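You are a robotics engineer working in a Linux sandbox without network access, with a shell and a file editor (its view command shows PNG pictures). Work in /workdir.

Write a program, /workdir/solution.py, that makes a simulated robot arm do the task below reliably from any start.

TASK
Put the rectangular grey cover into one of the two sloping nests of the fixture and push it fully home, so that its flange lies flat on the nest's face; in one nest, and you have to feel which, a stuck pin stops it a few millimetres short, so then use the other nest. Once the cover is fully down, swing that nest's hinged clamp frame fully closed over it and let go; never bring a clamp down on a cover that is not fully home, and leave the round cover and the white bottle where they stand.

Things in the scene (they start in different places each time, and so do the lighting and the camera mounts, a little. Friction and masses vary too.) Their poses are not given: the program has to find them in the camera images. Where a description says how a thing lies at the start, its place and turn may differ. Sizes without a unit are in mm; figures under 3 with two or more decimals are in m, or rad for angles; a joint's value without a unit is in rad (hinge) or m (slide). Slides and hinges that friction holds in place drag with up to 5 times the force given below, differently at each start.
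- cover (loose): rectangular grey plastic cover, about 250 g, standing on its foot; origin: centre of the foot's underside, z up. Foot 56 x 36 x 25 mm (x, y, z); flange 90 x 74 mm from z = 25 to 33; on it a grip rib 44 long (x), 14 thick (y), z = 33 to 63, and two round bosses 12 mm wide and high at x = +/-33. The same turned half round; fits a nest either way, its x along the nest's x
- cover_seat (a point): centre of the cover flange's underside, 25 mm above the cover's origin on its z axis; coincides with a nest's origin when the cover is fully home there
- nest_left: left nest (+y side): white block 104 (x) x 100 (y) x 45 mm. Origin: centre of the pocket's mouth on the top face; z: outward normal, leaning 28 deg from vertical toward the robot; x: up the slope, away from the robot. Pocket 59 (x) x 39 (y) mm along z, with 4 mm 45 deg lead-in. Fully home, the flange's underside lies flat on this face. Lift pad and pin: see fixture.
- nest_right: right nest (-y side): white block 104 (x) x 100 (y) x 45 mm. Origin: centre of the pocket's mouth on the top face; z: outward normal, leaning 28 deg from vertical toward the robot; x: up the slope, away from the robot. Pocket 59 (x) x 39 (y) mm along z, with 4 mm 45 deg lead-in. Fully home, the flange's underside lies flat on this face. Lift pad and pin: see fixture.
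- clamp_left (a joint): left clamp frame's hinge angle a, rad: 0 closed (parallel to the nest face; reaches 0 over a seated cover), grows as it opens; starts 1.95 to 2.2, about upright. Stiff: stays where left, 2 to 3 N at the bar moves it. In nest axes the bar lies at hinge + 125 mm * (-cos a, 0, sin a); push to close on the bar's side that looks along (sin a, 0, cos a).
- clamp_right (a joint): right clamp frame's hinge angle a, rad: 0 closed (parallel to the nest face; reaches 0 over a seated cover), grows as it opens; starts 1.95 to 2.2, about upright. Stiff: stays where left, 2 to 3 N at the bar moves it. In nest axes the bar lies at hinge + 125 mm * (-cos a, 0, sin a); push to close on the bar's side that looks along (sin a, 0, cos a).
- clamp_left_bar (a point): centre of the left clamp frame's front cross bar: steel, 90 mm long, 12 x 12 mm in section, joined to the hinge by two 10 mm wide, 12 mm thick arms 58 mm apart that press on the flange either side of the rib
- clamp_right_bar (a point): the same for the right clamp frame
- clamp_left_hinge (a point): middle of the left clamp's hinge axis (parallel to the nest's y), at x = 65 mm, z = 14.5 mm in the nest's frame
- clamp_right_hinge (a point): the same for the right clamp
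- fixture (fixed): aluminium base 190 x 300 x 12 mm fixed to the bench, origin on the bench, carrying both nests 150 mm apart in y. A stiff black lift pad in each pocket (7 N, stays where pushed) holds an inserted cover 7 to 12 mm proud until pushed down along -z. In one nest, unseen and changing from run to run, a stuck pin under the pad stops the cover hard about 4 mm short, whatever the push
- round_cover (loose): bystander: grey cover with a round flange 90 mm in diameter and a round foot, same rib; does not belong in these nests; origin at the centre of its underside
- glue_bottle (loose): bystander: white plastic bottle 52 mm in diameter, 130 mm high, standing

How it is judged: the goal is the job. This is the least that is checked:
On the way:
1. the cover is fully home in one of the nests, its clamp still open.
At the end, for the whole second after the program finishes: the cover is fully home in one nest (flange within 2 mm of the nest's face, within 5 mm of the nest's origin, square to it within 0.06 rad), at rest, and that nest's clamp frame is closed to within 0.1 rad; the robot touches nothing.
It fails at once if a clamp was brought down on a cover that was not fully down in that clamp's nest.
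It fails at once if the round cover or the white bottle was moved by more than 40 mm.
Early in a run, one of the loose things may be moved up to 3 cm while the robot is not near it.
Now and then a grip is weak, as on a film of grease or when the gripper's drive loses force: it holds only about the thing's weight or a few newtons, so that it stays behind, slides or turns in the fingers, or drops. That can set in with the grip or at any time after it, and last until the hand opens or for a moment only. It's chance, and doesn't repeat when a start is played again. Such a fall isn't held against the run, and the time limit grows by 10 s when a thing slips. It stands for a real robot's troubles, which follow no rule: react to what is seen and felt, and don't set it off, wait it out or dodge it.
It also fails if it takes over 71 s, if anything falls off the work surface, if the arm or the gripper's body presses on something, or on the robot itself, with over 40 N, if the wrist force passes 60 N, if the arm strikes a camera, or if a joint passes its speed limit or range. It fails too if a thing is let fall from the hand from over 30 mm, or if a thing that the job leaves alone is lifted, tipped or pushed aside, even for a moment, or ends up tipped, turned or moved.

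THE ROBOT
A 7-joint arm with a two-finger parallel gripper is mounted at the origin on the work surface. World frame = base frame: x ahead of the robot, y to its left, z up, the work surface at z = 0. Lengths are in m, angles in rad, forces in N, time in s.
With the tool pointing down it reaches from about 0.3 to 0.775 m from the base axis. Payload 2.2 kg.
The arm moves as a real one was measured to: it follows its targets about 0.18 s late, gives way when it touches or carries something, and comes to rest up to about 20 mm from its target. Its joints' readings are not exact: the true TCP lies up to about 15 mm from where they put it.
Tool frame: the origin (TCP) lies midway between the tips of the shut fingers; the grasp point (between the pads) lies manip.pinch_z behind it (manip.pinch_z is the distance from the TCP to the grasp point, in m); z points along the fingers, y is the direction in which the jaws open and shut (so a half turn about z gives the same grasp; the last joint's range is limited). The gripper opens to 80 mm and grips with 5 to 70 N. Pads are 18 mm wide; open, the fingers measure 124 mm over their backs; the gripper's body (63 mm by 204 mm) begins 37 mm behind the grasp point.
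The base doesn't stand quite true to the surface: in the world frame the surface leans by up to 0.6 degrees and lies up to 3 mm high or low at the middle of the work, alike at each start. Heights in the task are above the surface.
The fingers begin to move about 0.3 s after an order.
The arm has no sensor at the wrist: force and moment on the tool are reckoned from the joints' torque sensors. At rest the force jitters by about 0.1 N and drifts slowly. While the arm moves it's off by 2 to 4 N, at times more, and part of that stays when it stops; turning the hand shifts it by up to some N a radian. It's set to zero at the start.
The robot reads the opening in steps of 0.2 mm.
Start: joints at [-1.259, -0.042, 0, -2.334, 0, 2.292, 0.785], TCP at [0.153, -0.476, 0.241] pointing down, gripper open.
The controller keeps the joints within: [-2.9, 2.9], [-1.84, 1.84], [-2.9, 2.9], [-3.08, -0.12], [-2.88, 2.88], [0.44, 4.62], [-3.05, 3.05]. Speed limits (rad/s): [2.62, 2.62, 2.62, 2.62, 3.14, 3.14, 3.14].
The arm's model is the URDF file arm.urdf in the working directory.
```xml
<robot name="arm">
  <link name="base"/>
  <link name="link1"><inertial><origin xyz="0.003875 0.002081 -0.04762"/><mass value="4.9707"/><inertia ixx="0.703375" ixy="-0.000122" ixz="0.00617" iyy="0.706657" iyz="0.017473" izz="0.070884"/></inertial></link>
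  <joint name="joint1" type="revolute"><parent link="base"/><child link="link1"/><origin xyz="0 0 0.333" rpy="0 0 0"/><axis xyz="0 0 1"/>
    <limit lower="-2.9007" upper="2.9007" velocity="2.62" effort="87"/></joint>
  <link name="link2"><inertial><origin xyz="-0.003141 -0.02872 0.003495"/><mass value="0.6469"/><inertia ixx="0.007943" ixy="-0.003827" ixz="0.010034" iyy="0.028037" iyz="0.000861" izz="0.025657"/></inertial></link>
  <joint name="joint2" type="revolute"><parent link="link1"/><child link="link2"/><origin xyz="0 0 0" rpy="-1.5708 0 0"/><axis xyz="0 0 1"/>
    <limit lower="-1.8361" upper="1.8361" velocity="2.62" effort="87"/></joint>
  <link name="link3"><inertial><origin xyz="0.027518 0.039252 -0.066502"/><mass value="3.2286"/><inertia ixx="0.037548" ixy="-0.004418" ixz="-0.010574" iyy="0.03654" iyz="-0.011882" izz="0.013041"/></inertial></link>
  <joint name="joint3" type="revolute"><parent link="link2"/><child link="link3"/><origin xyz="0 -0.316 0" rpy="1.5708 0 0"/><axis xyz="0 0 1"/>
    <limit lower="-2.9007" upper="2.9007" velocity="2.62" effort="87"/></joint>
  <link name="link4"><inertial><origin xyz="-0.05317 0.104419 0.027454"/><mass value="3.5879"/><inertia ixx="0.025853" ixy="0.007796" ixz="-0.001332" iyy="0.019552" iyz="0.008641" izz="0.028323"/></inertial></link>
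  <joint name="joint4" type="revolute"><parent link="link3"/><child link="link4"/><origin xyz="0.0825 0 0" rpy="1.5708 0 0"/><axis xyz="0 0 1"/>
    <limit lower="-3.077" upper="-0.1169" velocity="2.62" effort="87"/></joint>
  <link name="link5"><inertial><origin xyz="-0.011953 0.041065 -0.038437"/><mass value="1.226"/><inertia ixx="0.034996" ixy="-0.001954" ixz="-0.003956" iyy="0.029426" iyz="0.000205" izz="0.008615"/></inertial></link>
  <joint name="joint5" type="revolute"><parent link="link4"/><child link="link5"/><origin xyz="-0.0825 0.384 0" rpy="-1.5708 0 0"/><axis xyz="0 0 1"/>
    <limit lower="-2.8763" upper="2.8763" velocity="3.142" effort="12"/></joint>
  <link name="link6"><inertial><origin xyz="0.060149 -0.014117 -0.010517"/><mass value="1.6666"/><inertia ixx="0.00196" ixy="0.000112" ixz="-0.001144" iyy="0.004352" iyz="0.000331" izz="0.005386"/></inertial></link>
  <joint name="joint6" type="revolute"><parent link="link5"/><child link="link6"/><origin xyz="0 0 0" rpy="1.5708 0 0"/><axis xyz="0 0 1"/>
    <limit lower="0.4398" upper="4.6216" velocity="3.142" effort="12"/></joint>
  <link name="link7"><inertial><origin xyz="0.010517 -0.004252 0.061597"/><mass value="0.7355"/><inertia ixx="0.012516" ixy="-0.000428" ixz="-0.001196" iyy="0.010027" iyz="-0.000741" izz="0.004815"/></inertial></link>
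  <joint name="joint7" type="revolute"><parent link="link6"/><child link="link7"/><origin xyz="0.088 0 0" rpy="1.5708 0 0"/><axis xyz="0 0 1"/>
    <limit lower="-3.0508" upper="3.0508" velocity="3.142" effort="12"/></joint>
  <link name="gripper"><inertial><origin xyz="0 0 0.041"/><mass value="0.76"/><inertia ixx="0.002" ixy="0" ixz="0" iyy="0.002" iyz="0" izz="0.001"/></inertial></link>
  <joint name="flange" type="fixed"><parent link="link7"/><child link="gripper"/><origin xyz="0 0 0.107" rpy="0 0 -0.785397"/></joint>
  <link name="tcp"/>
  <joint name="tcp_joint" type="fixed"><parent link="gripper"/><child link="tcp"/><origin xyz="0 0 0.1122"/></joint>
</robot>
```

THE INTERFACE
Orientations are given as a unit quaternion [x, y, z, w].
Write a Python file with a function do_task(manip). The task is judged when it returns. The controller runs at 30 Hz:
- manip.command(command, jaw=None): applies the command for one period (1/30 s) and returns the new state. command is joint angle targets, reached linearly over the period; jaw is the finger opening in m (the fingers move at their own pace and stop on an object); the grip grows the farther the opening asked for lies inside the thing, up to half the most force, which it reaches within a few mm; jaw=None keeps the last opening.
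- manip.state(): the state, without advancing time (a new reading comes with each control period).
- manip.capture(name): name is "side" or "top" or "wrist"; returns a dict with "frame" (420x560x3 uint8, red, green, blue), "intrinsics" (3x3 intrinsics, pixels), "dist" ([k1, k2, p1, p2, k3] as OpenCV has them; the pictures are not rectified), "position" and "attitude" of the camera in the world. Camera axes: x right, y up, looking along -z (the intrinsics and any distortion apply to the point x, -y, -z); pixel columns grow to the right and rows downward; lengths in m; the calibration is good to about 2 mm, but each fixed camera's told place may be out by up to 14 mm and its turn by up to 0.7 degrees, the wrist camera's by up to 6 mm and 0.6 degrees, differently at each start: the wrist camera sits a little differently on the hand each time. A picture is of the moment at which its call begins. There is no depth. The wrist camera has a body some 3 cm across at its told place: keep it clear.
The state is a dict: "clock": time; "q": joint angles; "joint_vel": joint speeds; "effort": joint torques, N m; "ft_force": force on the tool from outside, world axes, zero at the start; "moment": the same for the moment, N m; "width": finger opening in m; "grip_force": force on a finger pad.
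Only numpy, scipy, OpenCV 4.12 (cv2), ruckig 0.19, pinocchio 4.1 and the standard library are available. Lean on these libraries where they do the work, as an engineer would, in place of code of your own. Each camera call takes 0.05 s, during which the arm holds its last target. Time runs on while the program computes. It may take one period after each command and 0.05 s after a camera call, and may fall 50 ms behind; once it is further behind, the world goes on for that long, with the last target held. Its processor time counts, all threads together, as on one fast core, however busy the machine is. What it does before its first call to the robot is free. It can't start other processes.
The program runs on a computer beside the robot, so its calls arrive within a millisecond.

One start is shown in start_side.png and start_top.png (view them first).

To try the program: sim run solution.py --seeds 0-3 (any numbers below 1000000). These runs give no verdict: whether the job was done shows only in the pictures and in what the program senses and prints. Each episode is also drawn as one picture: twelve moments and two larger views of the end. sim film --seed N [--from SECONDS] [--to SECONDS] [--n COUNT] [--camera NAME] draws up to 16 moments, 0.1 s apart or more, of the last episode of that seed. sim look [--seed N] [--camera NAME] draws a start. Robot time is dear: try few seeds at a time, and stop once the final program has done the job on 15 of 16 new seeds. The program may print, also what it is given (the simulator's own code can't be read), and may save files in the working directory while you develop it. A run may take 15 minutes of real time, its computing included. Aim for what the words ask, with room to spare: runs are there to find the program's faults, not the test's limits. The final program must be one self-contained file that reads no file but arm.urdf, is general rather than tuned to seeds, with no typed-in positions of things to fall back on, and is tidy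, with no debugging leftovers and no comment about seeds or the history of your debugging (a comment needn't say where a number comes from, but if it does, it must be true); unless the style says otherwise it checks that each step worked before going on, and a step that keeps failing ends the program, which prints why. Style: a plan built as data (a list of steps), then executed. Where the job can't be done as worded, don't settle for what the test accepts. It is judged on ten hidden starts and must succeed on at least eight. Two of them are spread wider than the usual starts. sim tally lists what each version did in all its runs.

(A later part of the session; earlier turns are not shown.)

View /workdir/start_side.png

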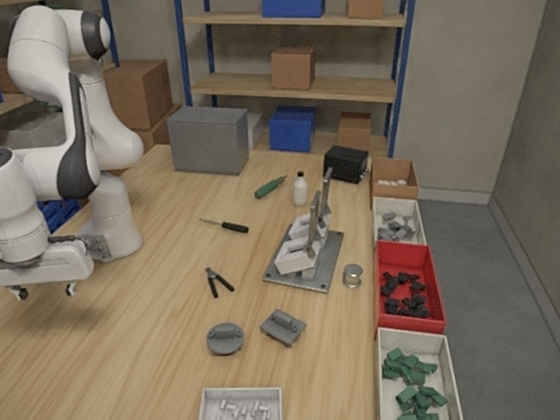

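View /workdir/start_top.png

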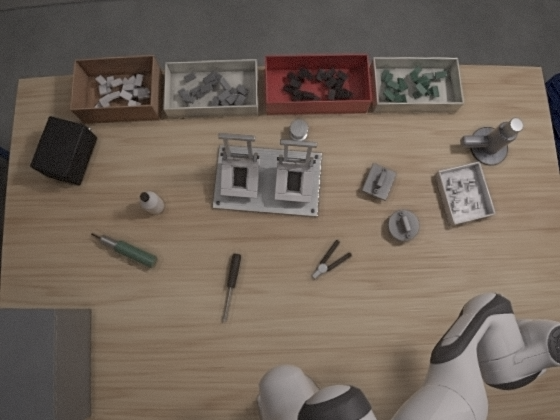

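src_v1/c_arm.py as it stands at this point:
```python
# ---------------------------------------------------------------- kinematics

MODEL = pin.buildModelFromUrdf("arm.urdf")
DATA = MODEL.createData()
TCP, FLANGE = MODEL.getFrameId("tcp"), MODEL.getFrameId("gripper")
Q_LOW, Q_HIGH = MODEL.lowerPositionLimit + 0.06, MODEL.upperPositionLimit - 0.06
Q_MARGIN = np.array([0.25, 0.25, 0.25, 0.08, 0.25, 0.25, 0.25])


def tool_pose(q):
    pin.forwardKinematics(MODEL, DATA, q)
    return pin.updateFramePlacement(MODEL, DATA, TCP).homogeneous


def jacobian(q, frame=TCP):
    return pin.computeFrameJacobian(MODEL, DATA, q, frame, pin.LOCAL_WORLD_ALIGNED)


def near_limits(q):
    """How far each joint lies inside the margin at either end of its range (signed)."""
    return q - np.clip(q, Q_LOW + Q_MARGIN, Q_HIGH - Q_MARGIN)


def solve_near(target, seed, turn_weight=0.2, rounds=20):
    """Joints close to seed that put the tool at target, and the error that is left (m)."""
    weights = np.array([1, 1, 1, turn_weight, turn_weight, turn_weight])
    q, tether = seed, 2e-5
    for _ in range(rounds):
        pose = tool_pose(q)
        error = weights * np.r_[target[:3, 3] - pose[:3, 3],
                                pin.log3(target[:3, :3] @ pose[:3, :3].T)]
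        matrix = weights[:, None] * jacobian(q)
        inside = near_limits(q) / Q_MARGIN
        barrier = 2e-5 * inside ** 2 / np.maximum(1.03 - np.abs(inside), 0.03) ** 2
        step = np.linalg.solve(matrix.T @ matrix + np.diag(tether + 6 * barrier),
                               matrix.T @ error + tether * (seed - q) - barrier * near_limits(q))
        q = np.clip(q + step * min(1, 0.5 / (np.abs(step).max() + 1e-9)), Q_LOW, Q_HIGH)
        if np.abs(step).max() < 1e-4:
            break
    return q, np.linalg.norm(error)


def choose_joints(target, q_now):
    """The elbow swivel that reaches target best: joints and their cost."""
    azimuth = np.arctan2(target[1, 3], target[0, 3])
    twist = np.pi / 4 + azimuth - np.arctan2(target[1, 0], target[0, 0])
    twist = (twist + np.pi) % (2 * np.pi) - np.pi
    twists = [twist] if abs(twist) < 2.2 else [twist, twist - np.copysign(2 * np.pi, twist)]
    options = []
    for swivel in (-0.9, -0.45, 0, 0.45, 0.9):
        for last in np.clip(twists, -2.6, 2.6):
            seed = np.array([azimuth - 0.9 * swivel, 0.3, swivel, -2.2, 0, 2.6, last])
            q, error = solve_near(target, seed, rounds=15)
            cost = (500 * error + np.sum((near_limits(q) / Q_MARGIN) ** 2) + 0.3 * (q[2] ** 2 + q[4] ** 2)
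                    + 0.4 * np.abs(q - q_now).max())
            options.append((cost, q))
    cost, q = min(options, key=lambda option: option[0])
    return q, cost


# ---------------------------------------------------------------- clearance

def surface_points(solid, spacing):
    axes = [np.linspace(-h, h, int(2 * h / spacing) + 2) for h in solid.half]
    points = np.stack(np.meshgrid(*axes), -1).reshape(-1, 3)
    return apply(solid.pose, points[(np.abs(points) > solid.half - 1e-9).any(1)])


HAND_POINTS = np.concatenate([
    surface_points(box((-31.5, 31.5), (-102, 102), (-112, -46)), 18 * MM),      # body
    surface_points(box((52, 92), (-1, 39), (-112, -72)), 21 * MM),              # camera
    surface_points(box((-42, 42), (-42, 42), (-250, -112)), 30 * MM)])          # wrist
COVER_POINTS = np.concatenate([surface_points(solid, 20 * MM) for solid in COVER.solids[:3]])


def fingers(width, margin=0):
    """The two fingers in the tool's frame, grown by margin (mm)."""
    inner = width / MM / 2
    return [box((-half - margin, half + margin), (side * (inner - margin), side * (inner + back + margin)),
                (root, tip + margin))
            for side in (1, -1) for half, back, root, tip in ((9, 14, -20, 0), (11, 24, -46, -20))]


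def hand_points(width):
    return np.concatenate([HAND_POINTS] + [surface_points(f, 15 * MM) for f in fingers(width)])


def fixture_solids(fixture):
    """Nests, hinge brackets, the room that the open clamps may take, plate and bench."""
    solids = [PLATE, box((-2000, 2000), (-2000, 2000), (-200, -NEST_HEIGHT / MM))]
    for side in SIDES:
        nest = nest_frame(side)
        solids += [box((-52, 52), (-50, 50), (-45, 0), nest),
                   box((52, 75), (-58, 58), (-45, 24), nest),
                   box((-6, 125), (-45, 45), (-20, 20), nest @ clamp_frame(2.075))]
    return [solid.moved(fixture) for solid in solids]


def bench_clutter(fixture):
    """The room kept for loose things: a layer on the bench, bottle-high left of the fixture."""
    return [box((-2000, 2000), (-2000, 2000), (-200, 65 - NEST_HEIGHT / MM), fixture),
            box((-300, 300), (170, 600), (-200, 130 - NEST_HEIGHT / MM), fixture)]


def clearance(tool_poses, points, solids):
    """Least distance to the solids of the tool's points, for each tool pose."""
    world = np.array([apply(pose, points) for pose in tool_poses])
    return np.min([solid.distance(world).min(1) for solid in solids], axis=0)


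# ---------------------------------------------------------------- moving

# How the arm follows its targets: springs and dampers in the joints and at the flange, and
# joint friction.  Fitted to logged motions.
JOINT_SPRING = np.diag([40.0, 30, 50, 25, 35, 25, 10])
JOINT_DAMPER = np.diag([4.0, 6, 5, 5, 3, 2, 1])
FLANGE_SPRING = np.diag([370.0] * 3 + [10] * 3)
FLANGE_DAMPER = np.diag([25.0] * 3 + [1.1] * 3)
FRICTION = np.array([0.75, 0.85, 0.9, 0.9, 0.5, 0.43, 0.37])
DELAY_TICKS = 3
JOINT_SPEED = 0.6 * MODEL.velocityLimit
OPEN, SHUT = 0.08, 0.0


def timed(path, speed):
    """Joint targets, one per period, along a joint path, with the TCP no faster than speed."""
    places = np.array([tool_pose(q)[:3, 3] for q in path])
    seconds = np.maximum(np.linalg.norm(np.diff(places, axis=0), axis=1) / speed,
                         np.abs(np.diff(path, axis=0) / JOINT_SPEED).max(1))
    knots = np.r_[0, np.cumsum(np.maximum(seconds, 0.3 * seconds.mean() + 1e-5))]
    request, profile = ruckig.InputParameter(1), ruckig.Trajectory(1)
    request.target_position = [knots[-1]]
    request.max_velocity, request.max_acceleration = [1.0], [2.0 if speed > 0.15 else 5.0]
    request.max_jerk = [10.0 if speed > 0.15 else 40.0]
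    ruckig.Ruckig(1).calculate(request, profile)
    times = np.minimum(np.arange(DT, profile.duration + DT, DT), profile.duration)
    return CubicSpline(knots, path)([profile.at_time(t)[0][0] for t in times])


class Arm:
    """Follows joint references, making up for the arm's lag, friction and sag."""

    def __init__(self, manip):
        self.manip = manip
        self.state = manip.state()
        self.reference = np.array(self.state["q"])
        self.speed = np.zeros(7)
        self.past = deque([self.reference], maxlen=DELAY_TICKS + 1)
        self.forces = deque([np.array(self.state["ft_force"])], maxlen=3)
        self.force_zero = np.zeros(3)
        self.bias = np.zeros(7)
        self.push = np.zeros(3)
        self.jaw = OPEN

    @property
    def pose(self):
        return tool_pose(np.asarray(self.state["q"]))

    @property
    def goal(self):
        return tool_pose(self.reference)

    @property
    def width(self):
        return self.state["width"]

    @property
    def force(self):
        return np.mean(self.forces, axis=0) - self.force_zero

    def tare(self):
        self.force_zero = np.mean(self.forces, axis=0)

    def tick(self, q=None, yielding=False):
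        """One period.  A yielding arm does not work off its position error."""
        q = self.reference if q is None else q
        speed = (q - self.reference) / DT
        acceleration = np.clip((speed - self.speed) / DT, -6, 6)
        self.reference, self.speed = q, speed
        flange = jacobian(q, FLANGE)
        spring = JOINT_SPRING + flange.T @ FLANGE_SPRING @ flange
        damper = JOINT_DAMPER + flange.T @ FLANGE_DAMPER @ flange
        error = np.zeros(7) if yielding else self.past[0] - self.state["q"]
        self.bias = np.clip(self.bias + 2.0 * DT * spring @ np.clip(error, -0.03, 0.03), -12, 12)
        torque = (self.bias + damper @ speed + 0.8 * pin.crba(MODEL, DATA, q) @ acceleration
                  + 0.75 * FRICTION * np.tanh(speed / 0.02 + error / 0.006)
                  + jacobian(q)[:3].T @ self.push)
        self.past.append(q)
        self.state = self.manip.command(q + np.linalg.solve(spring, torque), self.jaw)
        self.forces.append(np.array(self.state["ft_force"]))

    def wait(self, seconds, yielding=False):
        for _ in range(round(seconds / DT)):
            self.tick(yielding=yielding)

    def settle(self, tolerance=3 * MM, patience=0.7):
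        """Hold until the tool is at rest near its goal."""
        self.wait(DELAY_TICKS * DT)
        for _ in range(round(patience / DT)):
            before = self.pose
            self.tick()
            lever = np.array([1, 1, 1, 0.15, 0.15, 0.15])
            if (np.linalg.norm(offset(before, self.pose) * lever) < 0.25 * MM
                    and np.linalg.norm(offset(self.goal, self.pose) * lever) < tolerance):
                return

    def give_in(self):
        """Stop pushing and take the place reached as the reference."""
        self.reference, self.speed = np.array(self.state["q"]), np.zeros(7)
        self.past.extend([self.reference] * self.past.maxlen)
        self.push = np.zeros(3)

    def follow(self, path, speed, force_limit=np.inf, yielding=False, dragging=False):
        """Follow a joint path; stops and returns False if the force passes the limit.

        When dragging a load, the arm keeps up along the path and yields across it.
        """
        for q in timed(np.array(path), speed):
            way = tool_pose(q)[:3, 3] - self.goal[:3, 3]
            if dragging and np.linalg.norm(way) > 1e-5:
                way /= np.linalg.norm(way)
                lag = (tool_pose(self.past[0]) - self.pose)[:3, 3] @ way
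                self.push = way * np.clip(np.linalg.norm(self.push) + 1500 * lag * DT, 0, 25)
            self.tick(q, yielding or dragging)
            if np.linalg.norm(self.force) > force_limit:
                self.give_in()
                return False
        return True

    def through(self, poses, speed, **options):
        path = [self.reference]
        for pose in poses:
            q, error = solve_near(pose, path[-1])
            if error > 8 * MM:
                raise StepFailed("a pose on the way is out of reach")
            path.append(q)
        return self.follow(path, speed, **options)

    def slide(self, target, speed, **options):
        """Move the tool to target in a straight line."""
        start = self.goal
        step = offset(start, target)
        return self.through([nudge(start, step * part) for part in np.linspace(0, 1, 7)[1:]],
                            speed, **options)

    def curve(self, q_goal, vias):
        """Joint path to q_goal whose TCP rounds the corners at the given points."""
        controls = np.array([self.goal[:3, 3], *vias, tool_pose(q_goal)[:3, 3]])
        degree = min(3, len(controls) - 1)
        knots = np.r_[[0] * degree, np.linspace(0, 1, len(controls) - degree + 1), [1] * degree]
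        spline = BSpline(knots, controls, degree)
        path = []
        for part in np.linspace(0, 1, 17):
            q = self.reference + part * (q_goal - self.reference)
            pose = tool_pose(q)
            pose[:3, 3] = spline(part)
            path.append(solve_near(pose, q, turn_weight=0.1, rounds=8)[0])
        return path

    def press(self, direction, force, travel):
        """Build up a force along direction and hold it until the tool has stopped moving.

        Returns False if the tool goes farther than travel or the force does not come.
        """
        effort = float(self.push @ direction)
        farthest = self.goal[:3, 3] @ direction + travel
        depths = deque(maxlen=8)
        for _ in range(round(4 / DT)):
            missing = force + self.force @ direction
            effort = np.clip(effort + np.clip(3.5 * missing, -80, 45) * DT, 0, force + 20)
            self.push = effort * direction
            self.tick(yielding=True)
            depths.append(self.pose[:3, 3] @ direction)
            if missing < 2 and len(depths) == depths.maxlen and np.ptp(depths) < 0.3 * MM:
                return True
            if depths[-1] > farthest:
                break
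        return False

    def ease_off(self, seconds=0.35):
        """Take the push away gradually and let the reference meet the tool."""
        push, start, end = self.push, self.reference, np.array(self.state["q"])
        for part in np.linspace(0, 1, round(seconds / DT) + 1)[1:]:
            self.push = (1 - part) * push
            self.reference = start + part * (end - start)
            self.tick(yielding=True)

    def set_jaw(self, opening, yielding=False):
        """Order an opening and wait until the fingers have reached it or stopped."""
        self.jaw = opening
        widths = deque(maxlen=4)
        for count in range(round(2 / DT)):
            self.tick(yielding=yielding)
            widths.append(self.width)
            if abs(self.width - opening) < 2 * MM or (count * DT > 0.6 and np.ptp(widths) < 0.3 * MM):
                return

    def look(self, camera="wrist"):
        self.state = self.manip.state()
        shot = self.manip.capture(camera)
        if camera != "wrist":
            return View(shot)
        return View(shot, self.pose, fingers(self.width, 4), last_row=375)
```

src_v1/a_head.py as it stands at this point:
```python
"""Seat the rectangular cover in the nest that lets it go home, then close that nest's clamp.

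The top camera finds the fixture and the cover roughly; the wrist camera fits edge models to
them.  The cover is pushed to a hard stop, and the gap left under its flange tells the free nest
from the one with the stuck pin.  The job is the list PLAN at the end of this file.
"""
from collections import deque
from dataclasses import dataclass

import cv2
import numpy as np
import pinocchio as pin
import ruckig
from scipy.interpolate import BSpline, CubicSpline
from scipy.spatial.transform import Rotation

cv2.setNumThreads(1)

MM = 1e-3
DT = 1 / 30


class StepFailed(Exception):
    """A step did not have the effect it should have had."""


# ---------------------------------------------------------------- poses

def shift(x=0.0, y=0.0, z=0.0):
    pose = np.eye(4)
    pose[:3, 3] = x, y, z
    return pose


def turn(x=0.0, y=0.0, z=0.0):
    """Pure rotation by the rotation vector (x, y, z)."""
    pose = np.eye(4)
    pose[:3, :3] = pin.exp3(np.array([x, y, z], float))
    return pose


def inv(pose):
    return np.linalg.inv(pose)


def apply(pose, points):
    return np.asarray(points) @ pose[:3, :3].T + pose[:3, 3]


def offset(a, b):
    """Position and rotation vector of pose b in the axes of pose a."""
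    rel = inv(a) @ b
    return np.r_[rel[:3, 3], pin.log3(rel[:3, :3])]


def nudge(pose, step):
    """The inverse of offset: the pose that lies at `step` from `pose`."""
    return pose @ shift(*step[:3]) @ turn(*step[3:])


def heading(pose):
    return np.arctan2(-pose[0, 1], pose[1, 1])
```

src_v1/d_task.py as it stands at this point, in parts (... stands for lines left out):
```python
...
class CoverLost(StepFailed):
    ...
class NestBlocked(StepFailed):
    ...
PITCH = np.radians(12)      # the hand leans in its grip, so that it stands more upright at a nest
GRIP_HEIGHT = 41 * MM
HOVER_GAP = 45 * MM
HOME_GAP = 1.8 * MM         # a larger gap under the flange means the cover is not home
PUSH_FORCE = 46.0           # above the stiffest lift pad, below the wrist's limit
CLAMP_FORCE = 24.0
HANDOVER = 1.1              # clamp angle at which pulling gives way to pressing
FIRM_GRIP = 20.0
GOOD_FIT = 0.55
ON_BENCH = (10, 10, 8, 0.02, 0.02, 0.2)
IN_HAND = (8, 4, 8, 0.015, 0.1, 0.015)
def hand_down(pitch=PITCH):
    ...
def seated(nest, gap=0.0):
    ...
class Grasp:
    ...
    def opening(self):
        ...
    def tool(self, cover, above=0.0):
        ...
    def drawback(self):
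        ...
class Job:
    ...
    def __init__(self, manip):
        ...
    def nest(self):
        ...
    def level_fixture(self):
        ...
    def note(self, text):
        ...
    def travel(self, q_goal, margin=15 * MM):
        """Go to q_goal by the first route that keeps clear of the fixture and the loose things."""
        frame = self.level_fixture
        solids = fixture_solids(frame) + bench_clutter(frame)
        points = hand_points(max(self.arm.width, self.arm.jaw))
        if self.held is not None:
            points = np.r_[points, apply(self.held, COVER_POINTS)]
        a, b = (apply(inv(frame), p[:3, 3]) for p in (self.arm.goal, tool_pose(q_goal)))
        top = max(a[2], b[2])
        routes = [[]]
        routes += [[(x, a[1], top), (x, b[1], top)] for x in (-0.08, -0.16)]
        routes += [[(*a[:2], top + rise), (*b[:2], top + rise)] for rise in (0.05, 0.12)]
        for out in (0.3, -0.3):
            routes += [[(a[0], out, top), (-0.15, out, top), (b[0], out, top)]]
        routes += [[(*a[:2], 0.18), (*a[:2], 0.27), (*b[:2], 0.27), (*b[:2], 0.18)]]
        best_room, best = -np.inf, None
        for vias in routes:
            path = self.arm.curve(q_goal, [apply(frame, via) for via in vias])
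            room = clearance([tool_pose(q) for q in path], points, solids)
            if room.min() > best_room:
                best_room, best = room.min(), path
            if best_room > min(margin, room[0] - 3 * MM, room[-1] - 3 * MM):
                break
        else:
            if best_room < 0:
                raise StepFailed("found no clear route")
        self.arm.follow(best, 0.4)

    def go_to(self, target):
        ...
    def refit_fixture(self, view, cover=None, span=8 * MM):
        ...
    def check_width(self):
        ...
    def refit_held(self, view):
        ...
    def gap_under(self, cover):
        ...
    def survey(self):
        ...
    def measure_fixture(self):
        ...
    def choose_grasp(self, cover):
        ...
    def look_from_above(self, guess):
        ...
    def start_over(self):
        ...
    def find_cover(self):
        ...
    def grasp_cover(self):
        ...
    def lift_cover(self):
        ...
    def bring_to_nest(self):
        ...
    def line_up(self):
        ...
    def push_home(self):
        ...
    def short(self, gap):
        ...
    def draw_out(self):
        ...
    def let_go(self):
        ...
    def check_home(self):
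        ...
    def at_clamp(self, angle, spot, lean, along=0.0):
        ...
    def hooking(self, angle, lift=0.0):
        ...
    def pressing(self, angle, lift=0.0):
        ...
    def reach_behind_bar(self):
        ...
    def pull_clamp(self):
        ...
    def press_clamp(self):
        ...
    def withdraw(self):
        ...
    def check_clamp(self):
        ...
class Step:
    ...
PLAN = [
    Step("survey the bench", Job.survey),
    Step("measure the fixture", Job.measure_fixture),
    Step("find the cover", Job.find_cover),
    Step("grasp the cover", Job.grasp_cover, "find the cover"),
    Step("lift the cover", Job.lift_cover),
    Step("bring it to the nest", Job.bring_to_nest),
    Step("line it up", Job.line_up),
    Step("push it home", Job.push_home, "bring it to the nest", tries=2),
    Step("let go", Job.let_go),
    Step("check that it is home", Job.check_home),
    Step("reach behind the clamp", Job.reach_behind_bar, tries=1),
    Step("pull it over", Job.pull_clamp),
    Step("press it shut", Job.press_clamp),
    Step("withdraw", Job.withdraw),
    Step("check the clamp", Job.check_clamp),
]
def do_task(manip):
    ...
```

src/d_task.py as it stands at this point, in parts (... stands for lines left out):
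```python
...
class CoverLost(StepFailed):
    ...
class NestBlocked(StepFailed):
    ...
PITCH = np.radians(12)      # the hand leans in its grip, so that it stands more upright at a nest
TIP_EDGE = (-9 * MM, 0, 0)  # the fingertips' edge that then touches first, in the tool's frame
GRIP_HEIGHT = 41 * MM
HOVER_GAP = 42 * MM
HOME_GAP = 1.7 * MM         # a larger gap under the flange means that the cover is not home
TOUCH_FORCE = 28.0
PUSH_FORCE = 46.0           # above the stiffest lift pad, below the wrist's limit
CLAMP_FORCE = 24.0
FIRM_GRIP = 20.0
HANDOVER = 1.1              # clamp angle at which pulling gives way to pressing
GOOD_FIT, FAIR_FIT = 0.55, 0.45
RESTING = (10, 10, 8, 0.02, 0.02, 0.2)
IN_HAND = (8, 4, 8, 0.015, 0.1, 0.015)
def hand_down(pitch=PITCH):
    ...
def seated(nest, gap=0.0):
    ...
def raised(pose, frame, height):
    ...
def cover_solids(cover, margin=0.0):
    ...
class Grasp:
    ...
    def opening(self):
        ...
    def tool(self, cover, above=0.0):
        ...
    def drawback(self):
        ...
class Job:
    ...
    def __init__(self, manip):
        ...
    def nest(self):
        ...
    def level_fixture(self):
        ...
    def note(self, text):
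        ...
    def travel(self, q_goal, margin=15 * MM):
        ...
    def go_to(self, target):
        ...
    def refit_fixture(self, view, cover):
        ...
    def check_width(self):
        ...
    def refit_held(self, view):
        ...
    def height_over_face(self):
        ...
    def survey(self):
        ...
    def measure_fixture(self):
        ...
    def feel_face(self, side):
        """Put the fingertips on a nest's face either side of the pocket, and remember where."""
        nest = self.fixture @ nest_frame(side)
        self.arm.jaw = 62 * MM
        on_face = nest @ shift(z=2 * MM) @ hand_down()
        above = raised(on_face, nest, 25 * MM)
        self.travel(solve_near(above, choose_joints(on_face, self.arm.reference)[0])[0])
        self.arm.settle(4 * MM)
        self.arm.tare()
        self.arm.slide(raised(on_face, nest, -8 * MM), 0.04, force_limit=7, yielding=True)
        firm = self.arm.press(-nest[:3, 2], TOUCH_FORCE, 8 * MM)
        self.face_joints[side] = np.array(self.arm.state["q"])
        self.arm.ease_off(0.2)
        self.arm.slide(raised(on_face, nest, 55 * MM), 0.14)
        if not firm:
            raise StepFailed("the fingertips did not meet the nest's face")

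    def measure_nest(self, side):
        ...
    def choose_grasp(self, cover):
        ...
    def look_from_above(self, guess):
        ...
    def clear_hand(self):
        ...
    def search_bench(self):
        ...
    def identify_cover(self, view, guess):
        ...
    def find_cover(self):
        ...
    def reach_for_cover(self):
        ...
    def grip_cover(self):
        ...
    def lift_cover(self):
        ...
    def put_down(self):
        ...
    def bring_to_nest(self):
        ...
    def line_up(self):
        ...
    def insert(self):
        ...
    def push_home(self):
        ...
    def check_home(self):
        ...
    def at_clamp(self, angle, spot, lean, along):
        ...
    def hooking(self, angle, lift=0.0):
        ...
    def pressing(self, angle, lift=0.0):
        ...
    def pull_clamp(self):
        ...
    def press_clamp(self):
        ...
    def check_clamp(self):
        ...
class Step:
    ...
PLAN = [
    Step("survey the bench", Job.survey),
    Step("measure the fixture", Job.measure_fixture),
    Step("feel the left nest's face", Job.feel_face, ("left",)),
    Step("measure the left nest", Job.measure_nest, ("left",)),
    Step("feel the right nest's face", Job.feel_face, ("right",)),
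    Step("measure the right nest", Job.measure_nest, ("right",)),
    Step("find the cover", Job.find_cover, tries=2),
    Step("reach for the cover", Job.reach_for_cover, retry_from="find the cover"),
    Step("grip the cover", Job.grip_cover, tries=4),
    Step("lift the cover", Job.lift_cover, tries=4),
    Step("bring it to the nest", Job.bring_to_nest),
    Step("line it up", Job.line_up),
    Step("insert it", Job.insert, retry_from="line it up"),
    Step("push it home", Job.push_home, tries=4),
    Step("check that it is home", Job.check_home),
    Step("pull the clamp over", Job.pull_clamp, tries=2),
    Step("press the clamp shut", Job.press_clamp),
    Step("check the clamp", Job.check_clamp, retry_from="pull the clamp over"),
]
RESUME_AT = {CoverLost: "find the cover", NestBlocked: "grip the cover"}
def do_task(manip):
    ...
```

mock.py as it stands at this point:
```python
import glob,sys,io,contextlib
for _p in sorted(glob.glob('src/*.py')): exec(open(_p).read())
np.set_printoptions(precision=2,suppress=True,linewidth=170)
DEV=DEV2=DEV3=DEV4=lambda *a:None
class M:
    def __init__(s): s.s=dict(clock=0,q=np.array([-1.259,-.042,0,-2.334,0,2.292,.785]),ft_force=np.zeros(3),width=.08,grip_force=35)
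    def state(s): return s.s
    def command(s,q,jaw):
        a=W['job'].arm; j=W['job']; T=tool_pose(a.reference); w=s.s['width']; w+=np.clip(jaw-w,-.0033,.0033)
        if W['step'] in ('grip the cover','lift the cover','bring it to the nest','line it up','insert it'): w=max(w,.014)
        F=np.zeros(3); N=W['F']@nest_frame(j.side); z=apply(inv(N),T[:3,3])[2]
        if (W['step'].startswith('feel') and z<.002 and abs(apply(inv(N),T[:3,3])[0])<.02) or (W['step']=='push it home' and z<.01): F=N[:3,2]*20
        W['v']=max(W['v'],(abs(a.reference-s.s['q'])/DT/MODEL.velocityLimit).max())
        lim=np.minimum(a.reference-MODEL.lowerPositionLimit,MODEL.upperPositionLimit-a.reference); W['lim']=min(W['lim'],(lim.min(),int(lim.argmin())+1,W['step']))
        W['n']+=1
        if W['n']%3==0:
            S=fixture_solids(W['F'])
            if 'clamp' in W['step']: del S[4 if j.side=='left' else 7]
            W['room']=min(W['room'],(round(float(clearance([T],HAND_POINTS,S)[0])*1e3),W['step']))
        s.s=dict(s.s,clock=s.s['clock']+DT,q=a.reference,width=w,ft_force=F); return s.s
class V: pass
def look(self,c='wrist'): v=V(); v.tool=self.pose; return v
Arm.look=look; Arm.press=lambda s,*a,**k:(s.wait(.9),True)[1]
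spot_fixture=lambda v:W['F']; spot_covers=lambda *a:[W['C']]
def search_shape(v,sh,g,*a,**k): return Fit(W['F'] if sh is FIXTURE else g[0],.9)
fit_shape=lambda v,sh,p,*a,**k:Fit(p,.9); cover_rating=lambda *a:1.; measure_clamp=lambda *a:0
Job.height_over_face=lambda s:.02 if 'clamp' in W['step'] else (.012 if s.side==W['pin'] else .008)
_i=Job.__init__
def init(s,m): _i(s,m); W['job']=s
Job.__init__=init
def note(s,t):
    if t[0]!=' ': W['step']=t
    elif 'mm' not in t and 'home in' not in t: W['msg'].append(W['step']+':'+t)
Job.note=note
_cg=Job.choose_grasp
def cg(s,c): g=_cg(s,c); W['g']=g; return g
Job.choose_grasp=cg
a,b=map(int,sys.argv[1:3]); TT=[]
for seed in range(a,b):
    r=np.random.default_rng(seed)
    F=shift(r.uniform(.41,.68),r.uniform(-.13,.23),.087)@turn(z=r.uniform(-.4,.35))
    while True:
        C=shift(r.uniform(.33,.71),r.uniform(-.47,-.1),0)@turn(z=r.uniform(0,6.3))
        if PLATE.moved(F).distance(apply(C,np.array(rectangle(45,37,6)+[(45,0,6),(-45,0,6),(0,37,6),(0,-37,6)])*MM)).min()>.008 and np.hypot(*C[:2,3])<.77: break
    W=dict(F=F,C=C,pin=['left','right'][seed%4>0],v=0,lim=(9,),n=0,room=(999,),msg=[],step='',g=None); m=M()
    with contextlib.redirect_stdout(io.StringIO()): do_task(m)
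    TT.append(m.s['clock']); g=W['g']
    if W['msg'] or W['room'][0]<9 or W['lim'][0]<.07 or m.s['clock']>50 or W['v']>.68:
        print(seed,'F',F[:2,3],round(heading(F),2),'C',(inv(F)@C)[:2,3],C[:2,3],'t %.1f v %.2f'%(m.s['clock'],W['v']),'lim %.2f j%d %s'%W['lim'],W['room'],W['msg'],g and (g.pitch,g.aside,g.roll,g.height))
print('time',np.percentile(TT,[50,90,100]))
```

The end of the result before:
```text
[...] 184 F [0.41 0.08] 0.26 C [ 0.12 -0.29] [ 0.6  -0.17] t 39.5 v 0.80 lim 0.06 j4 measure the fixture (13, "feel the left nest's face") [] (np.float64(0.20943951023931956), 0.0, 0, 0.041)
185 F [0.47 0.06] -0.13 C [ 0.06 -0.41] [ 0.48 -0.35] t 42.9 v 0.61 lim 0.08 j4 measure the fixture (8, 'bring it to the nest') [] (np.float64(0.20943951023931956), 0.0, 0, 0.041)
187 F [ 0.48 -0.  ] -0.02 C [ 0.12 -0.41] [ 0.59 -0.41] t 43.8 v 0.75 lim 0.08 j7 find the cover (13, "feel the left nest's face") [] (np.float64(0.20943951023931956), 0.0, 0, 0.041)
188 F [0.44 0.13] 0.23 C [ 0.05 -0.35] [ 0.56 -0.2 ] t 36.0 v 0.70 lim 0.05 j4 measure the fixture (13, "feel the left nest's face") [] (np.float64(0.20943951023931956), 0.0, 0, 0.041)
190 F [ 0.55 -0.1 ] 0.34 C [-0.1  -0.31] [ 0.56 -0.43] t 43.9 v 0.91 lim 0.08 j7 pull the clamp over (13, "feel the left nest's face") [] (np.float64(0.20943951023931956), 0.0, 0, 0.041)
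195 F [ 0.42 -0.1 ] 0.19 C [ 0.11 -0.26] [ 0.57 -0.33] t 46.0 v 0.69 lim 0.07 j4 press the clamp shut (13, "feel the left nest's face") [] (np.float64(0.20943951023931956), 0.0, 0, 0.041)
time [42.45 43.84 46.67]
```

```bash
cd /workdir; python - <<'E'
s=open('src/c_arm.py').read()
def rep(a,b):
    global s
    assert s.count(a)>=1,a
    s=s.replace(a,b)
i=s.index("def timed"); j=s.index("class Arm")
s=s[:i]+'''def refined(path, count):
    """A smooth joint path of count points through the given ones, within the joints' ranges."""
    spline = CubicSpline(np.linspace(0, 1, len(path)), path)
    return np.clip(spline(np.linspace(0, 1, count)), Q_LOW - 0.005, Q_HIGH + 0.005)


def timed(path, speed):
    """Joint targets, one per period, along a joint path, with the TCP no faster than speed."""
    path = refined(path, 100)
    places = np.array([tool_pose(q)[:3, 3] for q in path])
    seconds = np.maximum(np.linalg.norm(np.diff(places, axis=0), axis=1) / speed,
                         np.abs(np.diff(path, axis=0) / JOINT_SPEED).max(1))
    seconds = uniform_filter1d(maximum_filter1d(seconds, 9), 9)
    knots = np.r_[0, np.cumsum(seconds + 1e-6)]
    request, profile = ruckig.InputParameter(1), ruckig.Trajectory(1)
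    request.target_position, request.max_velocity = [knots[-1]], [1.0]
    request.max_acceleration, request.max_jerk = ([2.0], [10.0]) if speed > 0.15 else ([5.0], [40.0])
    ruckig.Ruckig(1).calculate(request, profile)
    times = np.minimum(np.arange(DT, profile.duration + DT, DT), profile.duration)
    return CubicSpline(knots, path)([profile.at_time(t)[0][0] for t in times])


'''+s[j:]
rep("def solve_near(target, seed, turn_weight=0.2, rounds=20):","def solve_near(target, seed, turn_weight=0.2, tether=2e-5, rounds=20):")
rep("    q, tether = seed, 2e-5\n","    q = seed\n")
rep("turn_weight=0.1, rounds=8)","turn_weight=0.1, tether=2e-3, rounds=10)")
rep("        return path\n","        path[0], path[-1] = self.reference, q_goal\n        return path\n")
rep("if error > 8 * MM:","if error > 12 * MM:")
open('src/c_arm.py','w').write(s)
s=open('src/a_head.py').read()
rep("from scipy.spatial","from scipy.ndimage import maximum_filter1d, uniform_filter1d\nfrom scipy.spatial")
open('src/a_head.py','w').write(s)
s=open('src/d_task.py').read()
i=s.index("        best_room, best = -np.inf, None\n        for vias"); j=s.index("    def go_to")
s=s[:i]+'''        least_lack, best = np.inf, None
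        for vias in routes:
            path = self.arm.curve(q_goal, [apply(frame, via) for via in vias])
            poses = np.array([tool_pose(q) for q in refined(path, 36)])
            # Either end of the way may lie closer to things than the margin.
            lack = 0
            for solids in fixture_solids(frame), bench_clutter(frame):
                room = clearance(poses, points, solids)
                wanted = [room[end] - 4 * MM + 0.1 * np.linalg.norm((poses - poses[end])[:, :3, 3], axis=1)
                          for end in (0, -1)]
                lack = max(lack, np.max(np.minimum(np.minimum(*wanted), margin) - room))
            if lack < least_lack:
                least_lack, best = lack, path
            if lack <= 0:
                break
        if least_lack > margin:
            raise StepFailed("there is no clear route")
        self.arm.follow(best, 0.45)

'''+s[j:]
rep("        solids = fixture_solids(frame) + bench_clutter(frame)\n","")
rep("self.arm.slide(raised(on_face, nest, 55 * MM), 0.14)","self.arm.slide(nest @ shift(10 * MM, 0, 55 * MM) @ hand_down(), 0.14)")
open('src/d_task.py','w').write(s)
E
sed -i "s/W\['lim'\]\[0\]<.07/W['lim'][0]<.05/; s/>.68/>.63/; s/(g.pitch,/(round(float(g.pitch),1),/" mock.py
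for i in 0 1 2 3; do python mock.py $((i*50)) $((i*50+50)) > mock$i.txt 2>&1 & done; wait; cat mock?.txt
```

```text
34 F [0.41 0.18] -0.22 C [ 0.27 -0.43] [ 0.58 -0.29] t 19.9 v 0.60 lim 0.09 j4 measure the fixture (13, "feel the left nest's face") ['bring it to the nest:  there is no clear route', 'bring it to the nest:  there is no clear route', 'bring it to the nest:  there is no clear route'] (0.2, 0.0, 0, 0.041)
time [42.32 43.37 45.53]
time [42.73 43.87 46.4 ]
103 F [ 0.49 -0.05] -0.26 C [ 0.18 -0.06] [ 0.66 -0.15] t 44.0 v 0.60 lim 0.06 j7 bring it to the nest (8, 'bring it to the nest') [] (0.2, 0.0, 0.12, 0.041)
111 F [ 0.45 -0.07] -0.02 C [ 0.18 -0.04] [ 0.63 -0.11] t 45.4 v 0.60 lim 0.09 j7 bring it to the nest (7, 'bring it to the nest') [] (0.2, 0.0, -0.24, 0.041)
126 F [0.41 0.21] -0.35 C [ 0.33 -0.23] [ 0.64 -0.12] t 20.5 v 0.61 lim 0.06 j4 measure the fixture (2, 'find the cover') ['bring it to the nest:  there is no clear route', 'bring it to the nest:  there is no clear route', 'bring it to the nest:  there is no clear route'] (0.2, 0.0, 0, 0.041)
time [42.32 43.97 49.47]
time [42.67 43.65 46.87]
```

```bash
cd /workdir; sed 's/^for _p in sorted(glob.glob(.src.*$/for _p in sorted(glob.glob("src\/*.py")): exec(open(_p).read().replace("                lack = max(lack,","                print(W[\\"step\\"],len(vias),(1e3*(room-np.minimum(np.minimum(*wanted),margin))).round()[::2].clip(-99,9).astype(int),file=sys.stderr) if room.min()<.01 else 0\\n                lack = max(lack,").replace("        least_lack, best = np.inf","        print(self.arm.reference,q_goal,file=sys.stderr);least_lack, best = np.inf"))/' mock.py > mock2.py; python mock2.py 34 35 2>&1 | head -32; python mock2.py 126 127 2>&1 | head -32
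```

```text
[-1.26 -0.04  0.   -2.33  0.    2.29  0.79] [ 0.37 -0.29  0.18 -2.83 -0.36  2.73 -1.28]
measure the fixture 0 [ 9  9  9  9  9  9  9  9  9  9  9  9  9  2 -2  9  9  9]
[ 0.37 -0.29  0.18 -2.83 -0.36  2.73 -1.28] [ 0.91  0.19 -0.36 -2.54 -0.53  2.88 -1.07]
[ 0.91  0.09 -0.34 -2.55 -0.51  2.8  -1.1 ] [ 1.97  0.18 -1.55 -2.88  0.18  3.1  -1.87]
[ 2.45  0.28 -1.96 -2.88  0.43  2.97 -2.06] [-0.3   0.58 -0.24 -1.68  0.32  2.07 -1.73]
find the cover 0 [  9  -5 -27 -35 -35 -35 -25  -3   7   9   9   9   9   9   9   9   9   9]
find the cover 2 [  9   9   9   9   8  -3 -14 -26 -25  -5   9   9   9   9   9   9   9   9]
find the cover 2 [  9   9   9   9   9   9   9   9   9 -22   9   9   9   9   9   9   9   9]
find the cover 2 [ 9  9  9  9  9  9  9  9  2 -8  9  9  9  9  9  9  9  9]
find the cover 2 [  9   9   9   9   9   9   9   9   6 -47   9   9   9   9   9   9   9   9]
find the cover 2 [  9   5  -5 -22 -35 -34 -33 -18   1   9   9   9   9   9   9   9   9   9]
find the cover 2 [  9   5  -6 -23 -35 -34 -26  -1   9   9   9   9   9   9   9   9   9   9]
find the cover 3 [ 9  9  9  9  9  9  9  9  9  9  9  9  9 -5  9  9  9  9]
[-0.3   0.58 -0.24 -1.68  0.32  2.07 -1.73] [-0.34  0.69 -0.19 -1.68  0.34  2.19 -1.75]
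[-0.33  0.62 -0.2  -1.69  0.32  2.13 -1.73] [ 2.4   0.35 -1.84 -2.87  0.69  2.93 -2.22]
bring it to the nest 0 [  9   9   9   9   9   9   9   9   9   9   2 -16 -35 -33 -30 -26 -25  -7]
bring it to the nest 2 [  9   9   9   9   9   9   9   9   9 -13 -20 -15   1   3   7   9   9   6]
bring it to the nest 2 [  4   0   2   4   4   5   0   9 -34   8  -8  -3  -2  -1   1   4   7   9]
bring it to the nest 2 [9 9 9 9 9 9 9 9 9 6 9 9 9 9 9 9 9 9]
bring it to the nest 2 [  4   0   2   3   4   2   2  -6   9 -59   5  -8  -5  -3  -1   2   5   9]
bring it to the nest 2 [  9   9   9   9   9   9   9   9   9   9  -8 -25 -32 -29 -26 -24 -10   1]
bring it to the nest 2 [  9   9   9   9   9   9   9   9   9   9  -2 -18 -32 -30 -29 -25 -12   0]
bring it to the nest 3 [ 9  9  9  9  9  9  9  9  9  9  9  9  9  9  9  2 -1 -2]
bring it to the nest 3 [  4   5   7   9   9   9   6   9 -22   9  -4  -1  -1   0   1   3   5   9]
bring it to the nest 3 [ 9  9  9  9 -7 -1  9  9  9  9  9  9  9  9  9  5 -3  1]
bring it to the nest 3 [  4   4   9   8 -50 -52 -52 -52 -53 -53 -54 -54 -54 -53 -51 -34   9   9]
bring it to the nest 4 [  9   9   9   9   9   9   9   9   9   9   9   9  -2  -5 -15 -18 -13  -3]
[-0.33  0.62 -0.2  -1.69  0.32  2.13 -1.73] [ 2.4   0.35 -1.84 -2.87  0.69  2.93 -2.22]
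bring it to the nest 0 [  9   9   9   9   9   9   9   9   9   9   2 -16 -35 -33 -30 -26 -25  -7]
bring it to the nest 2 [  9   9   9   9   9   9   9   9   9 -13 -20 -15   1   3   7   9   9   6]
bring it to the nest 2 [  4   0   2   4   4   5   0   9 -34   8  -8  -3  -2  -1   1   4   7   9]
bring it to the nest 2 [9 9 9 9 9 9 9 9 9 6 9 9 9 9 9 9 9 9]
[-1.26 -0.04  0.   -2.33  0.    2.29  0.79] [ 0.48 -0.21  0.15 -2.74 -0.43  2.65 -1.02]
measure the fixture 0 [  9   9   9   9   9   9   9   9   9   9   9   9   9 -12 -20   0   9   9]
[ 0.48 -0.21  0.15 -2.74 -0.43  2.65 -1.02] [ 0.9   0.23 -0.3  -2.45 -0.49  2.79 -0.94]
[ 0.9   0.15 -0.29 -2.46 -0.47  2.72 -0.96] [ 2.06  0.23 -1.55 -2.85  0.12  3.04 -1.59]
[ 2.47  0.31 -1.91 -2.86  0.31  2.92 -1.73] [ 0.02  0.46 -0.22 -1.97  0.33  2.59  0.15]
find the cover 0 [  9 -11 -34 -35 -32 -34 -35 -33 -21  -5  -1  -1   9   9   9   9   9   9]
find the cover 2 [  9   9   9   9  -4 -19 -34 -35 -32 -25 -26 -31 -12   9   8   9   9   9]
find the cover 2 [  9   9   9   9   9   9   9   9 -20   9   9   9   9   9   9   9   9   9]
find the cover 2 [  9   9   9   9   9   9   9   9 -23 -31 -23 -10 -27  -8   9   9   9   9]
find the cover 2 [  9   9   9   9   9   9   9   9 -52   9   9   9   9   9   9   9   9   9]
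find the cover 2 [  9  -1 -12 -32 -35 -30 -33 -29 -12   4   9   9   9   9   9   9   9   9]
find the cover 2 [  9  -1 -12 -31 -35 -28 -25 -16  -9   9   9   9   9   9   9   9   9   9]
find the cover 3 [  9  -2 -19  -7   9   9   9   9   9   9   9   9   9   9   9   9   9   9]
find the cover 3 [  9   9   9   9   9   9   9   9   6 -13   9   9   9   9   9   9   9   9]
find the cover 3 [  9   9   9   6  -8 -10 -10 -10 -10 -10 -10  -9  -8  -6  -4   9   9   9]
find the cover 4 [ 9 -1  2  1  9  9  9  9 -9  9  9  9  9  9  9  9  9  9]
[ 0.02  0.46 -0.22 -1.97  0.33  2.59  0.15] [-0.28  0.58  0.09 -1.97  0.09  2.74  0.3 ]
[-0.28  0.51  0.09 -1.98  0.09  2.67  0.3 ] [ 2.45  0.36 -1.82 -2.86  0.51  2.89 -1.85]
bring it to the nest 0 [  9   9   9   9   9   9   9   0  -1 -17 -26 -34 -34 -32 -30 -26 -25 -10]
bring it to the nest 2 [  9   9   9   7   9   3 -34 -31 -22 -28 -28 -25 -18   1   7   7   6   5]
bring it to the nest 2 [  4  -1   0   1   1   2   1   2  -5   9 -28  -1  -3  -3   2   4   7   9]
bring it to the nest 2 [  9   9   9   6   9 -26 -23  -5 -22 -19   4   9   9   9   9   9   9   9]
bring it to the nest 2 [  4  -1  -1   0   1   0  -1   1  -7   9 -33  -6  -5  -6   0   2   6   9]
bring it to the nest 2 [  9   9   9   9   9   9   9   9   9  -2 -21 -33 -31 -29 -26 -23 -14  -1]
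bring it to the nest 2 [  9   9   9   9   9   9   9   9   9   9 -18 -25 -33 -31 -29 -25 -16  -1]
bring it to the nest 3 [  9   9   9   9   9   9   9   9   9   9   9   9   9   9   3 -15   1  -4]
bring it to the nest 3 [  4   6   6   7   8   7   9  -2   9 -50   9 -11  -7  -4  -3   0   3   8]
bring it to the nest 3 [ 9  9  9  9  9  9  9  9  9  9  9  9  9  9  9  9 -6  3]
bring it to the nest 3 [  4   4   8 -28 -51 -50 -51 -52 -53 -54 -54 -54 -54 -54 -50 -32   9   9]
bring it to the nest 4 [  9   9   9   9   9   9   9   9   9   9 -23   9   1 -11 -17 -21 -16  -4]
[-0.28  0.51  0.09 -1.98  0.09  2.67  0.3 ] [ 2.45  0.36 -1.82 -2.86  0.51  2.89 -1.85]
bring it to the nest 0 [  9   9   9   9   9   9   9   0  -1 -17 -26 -34 -34 -32 -30 -26 -25 -10]
```

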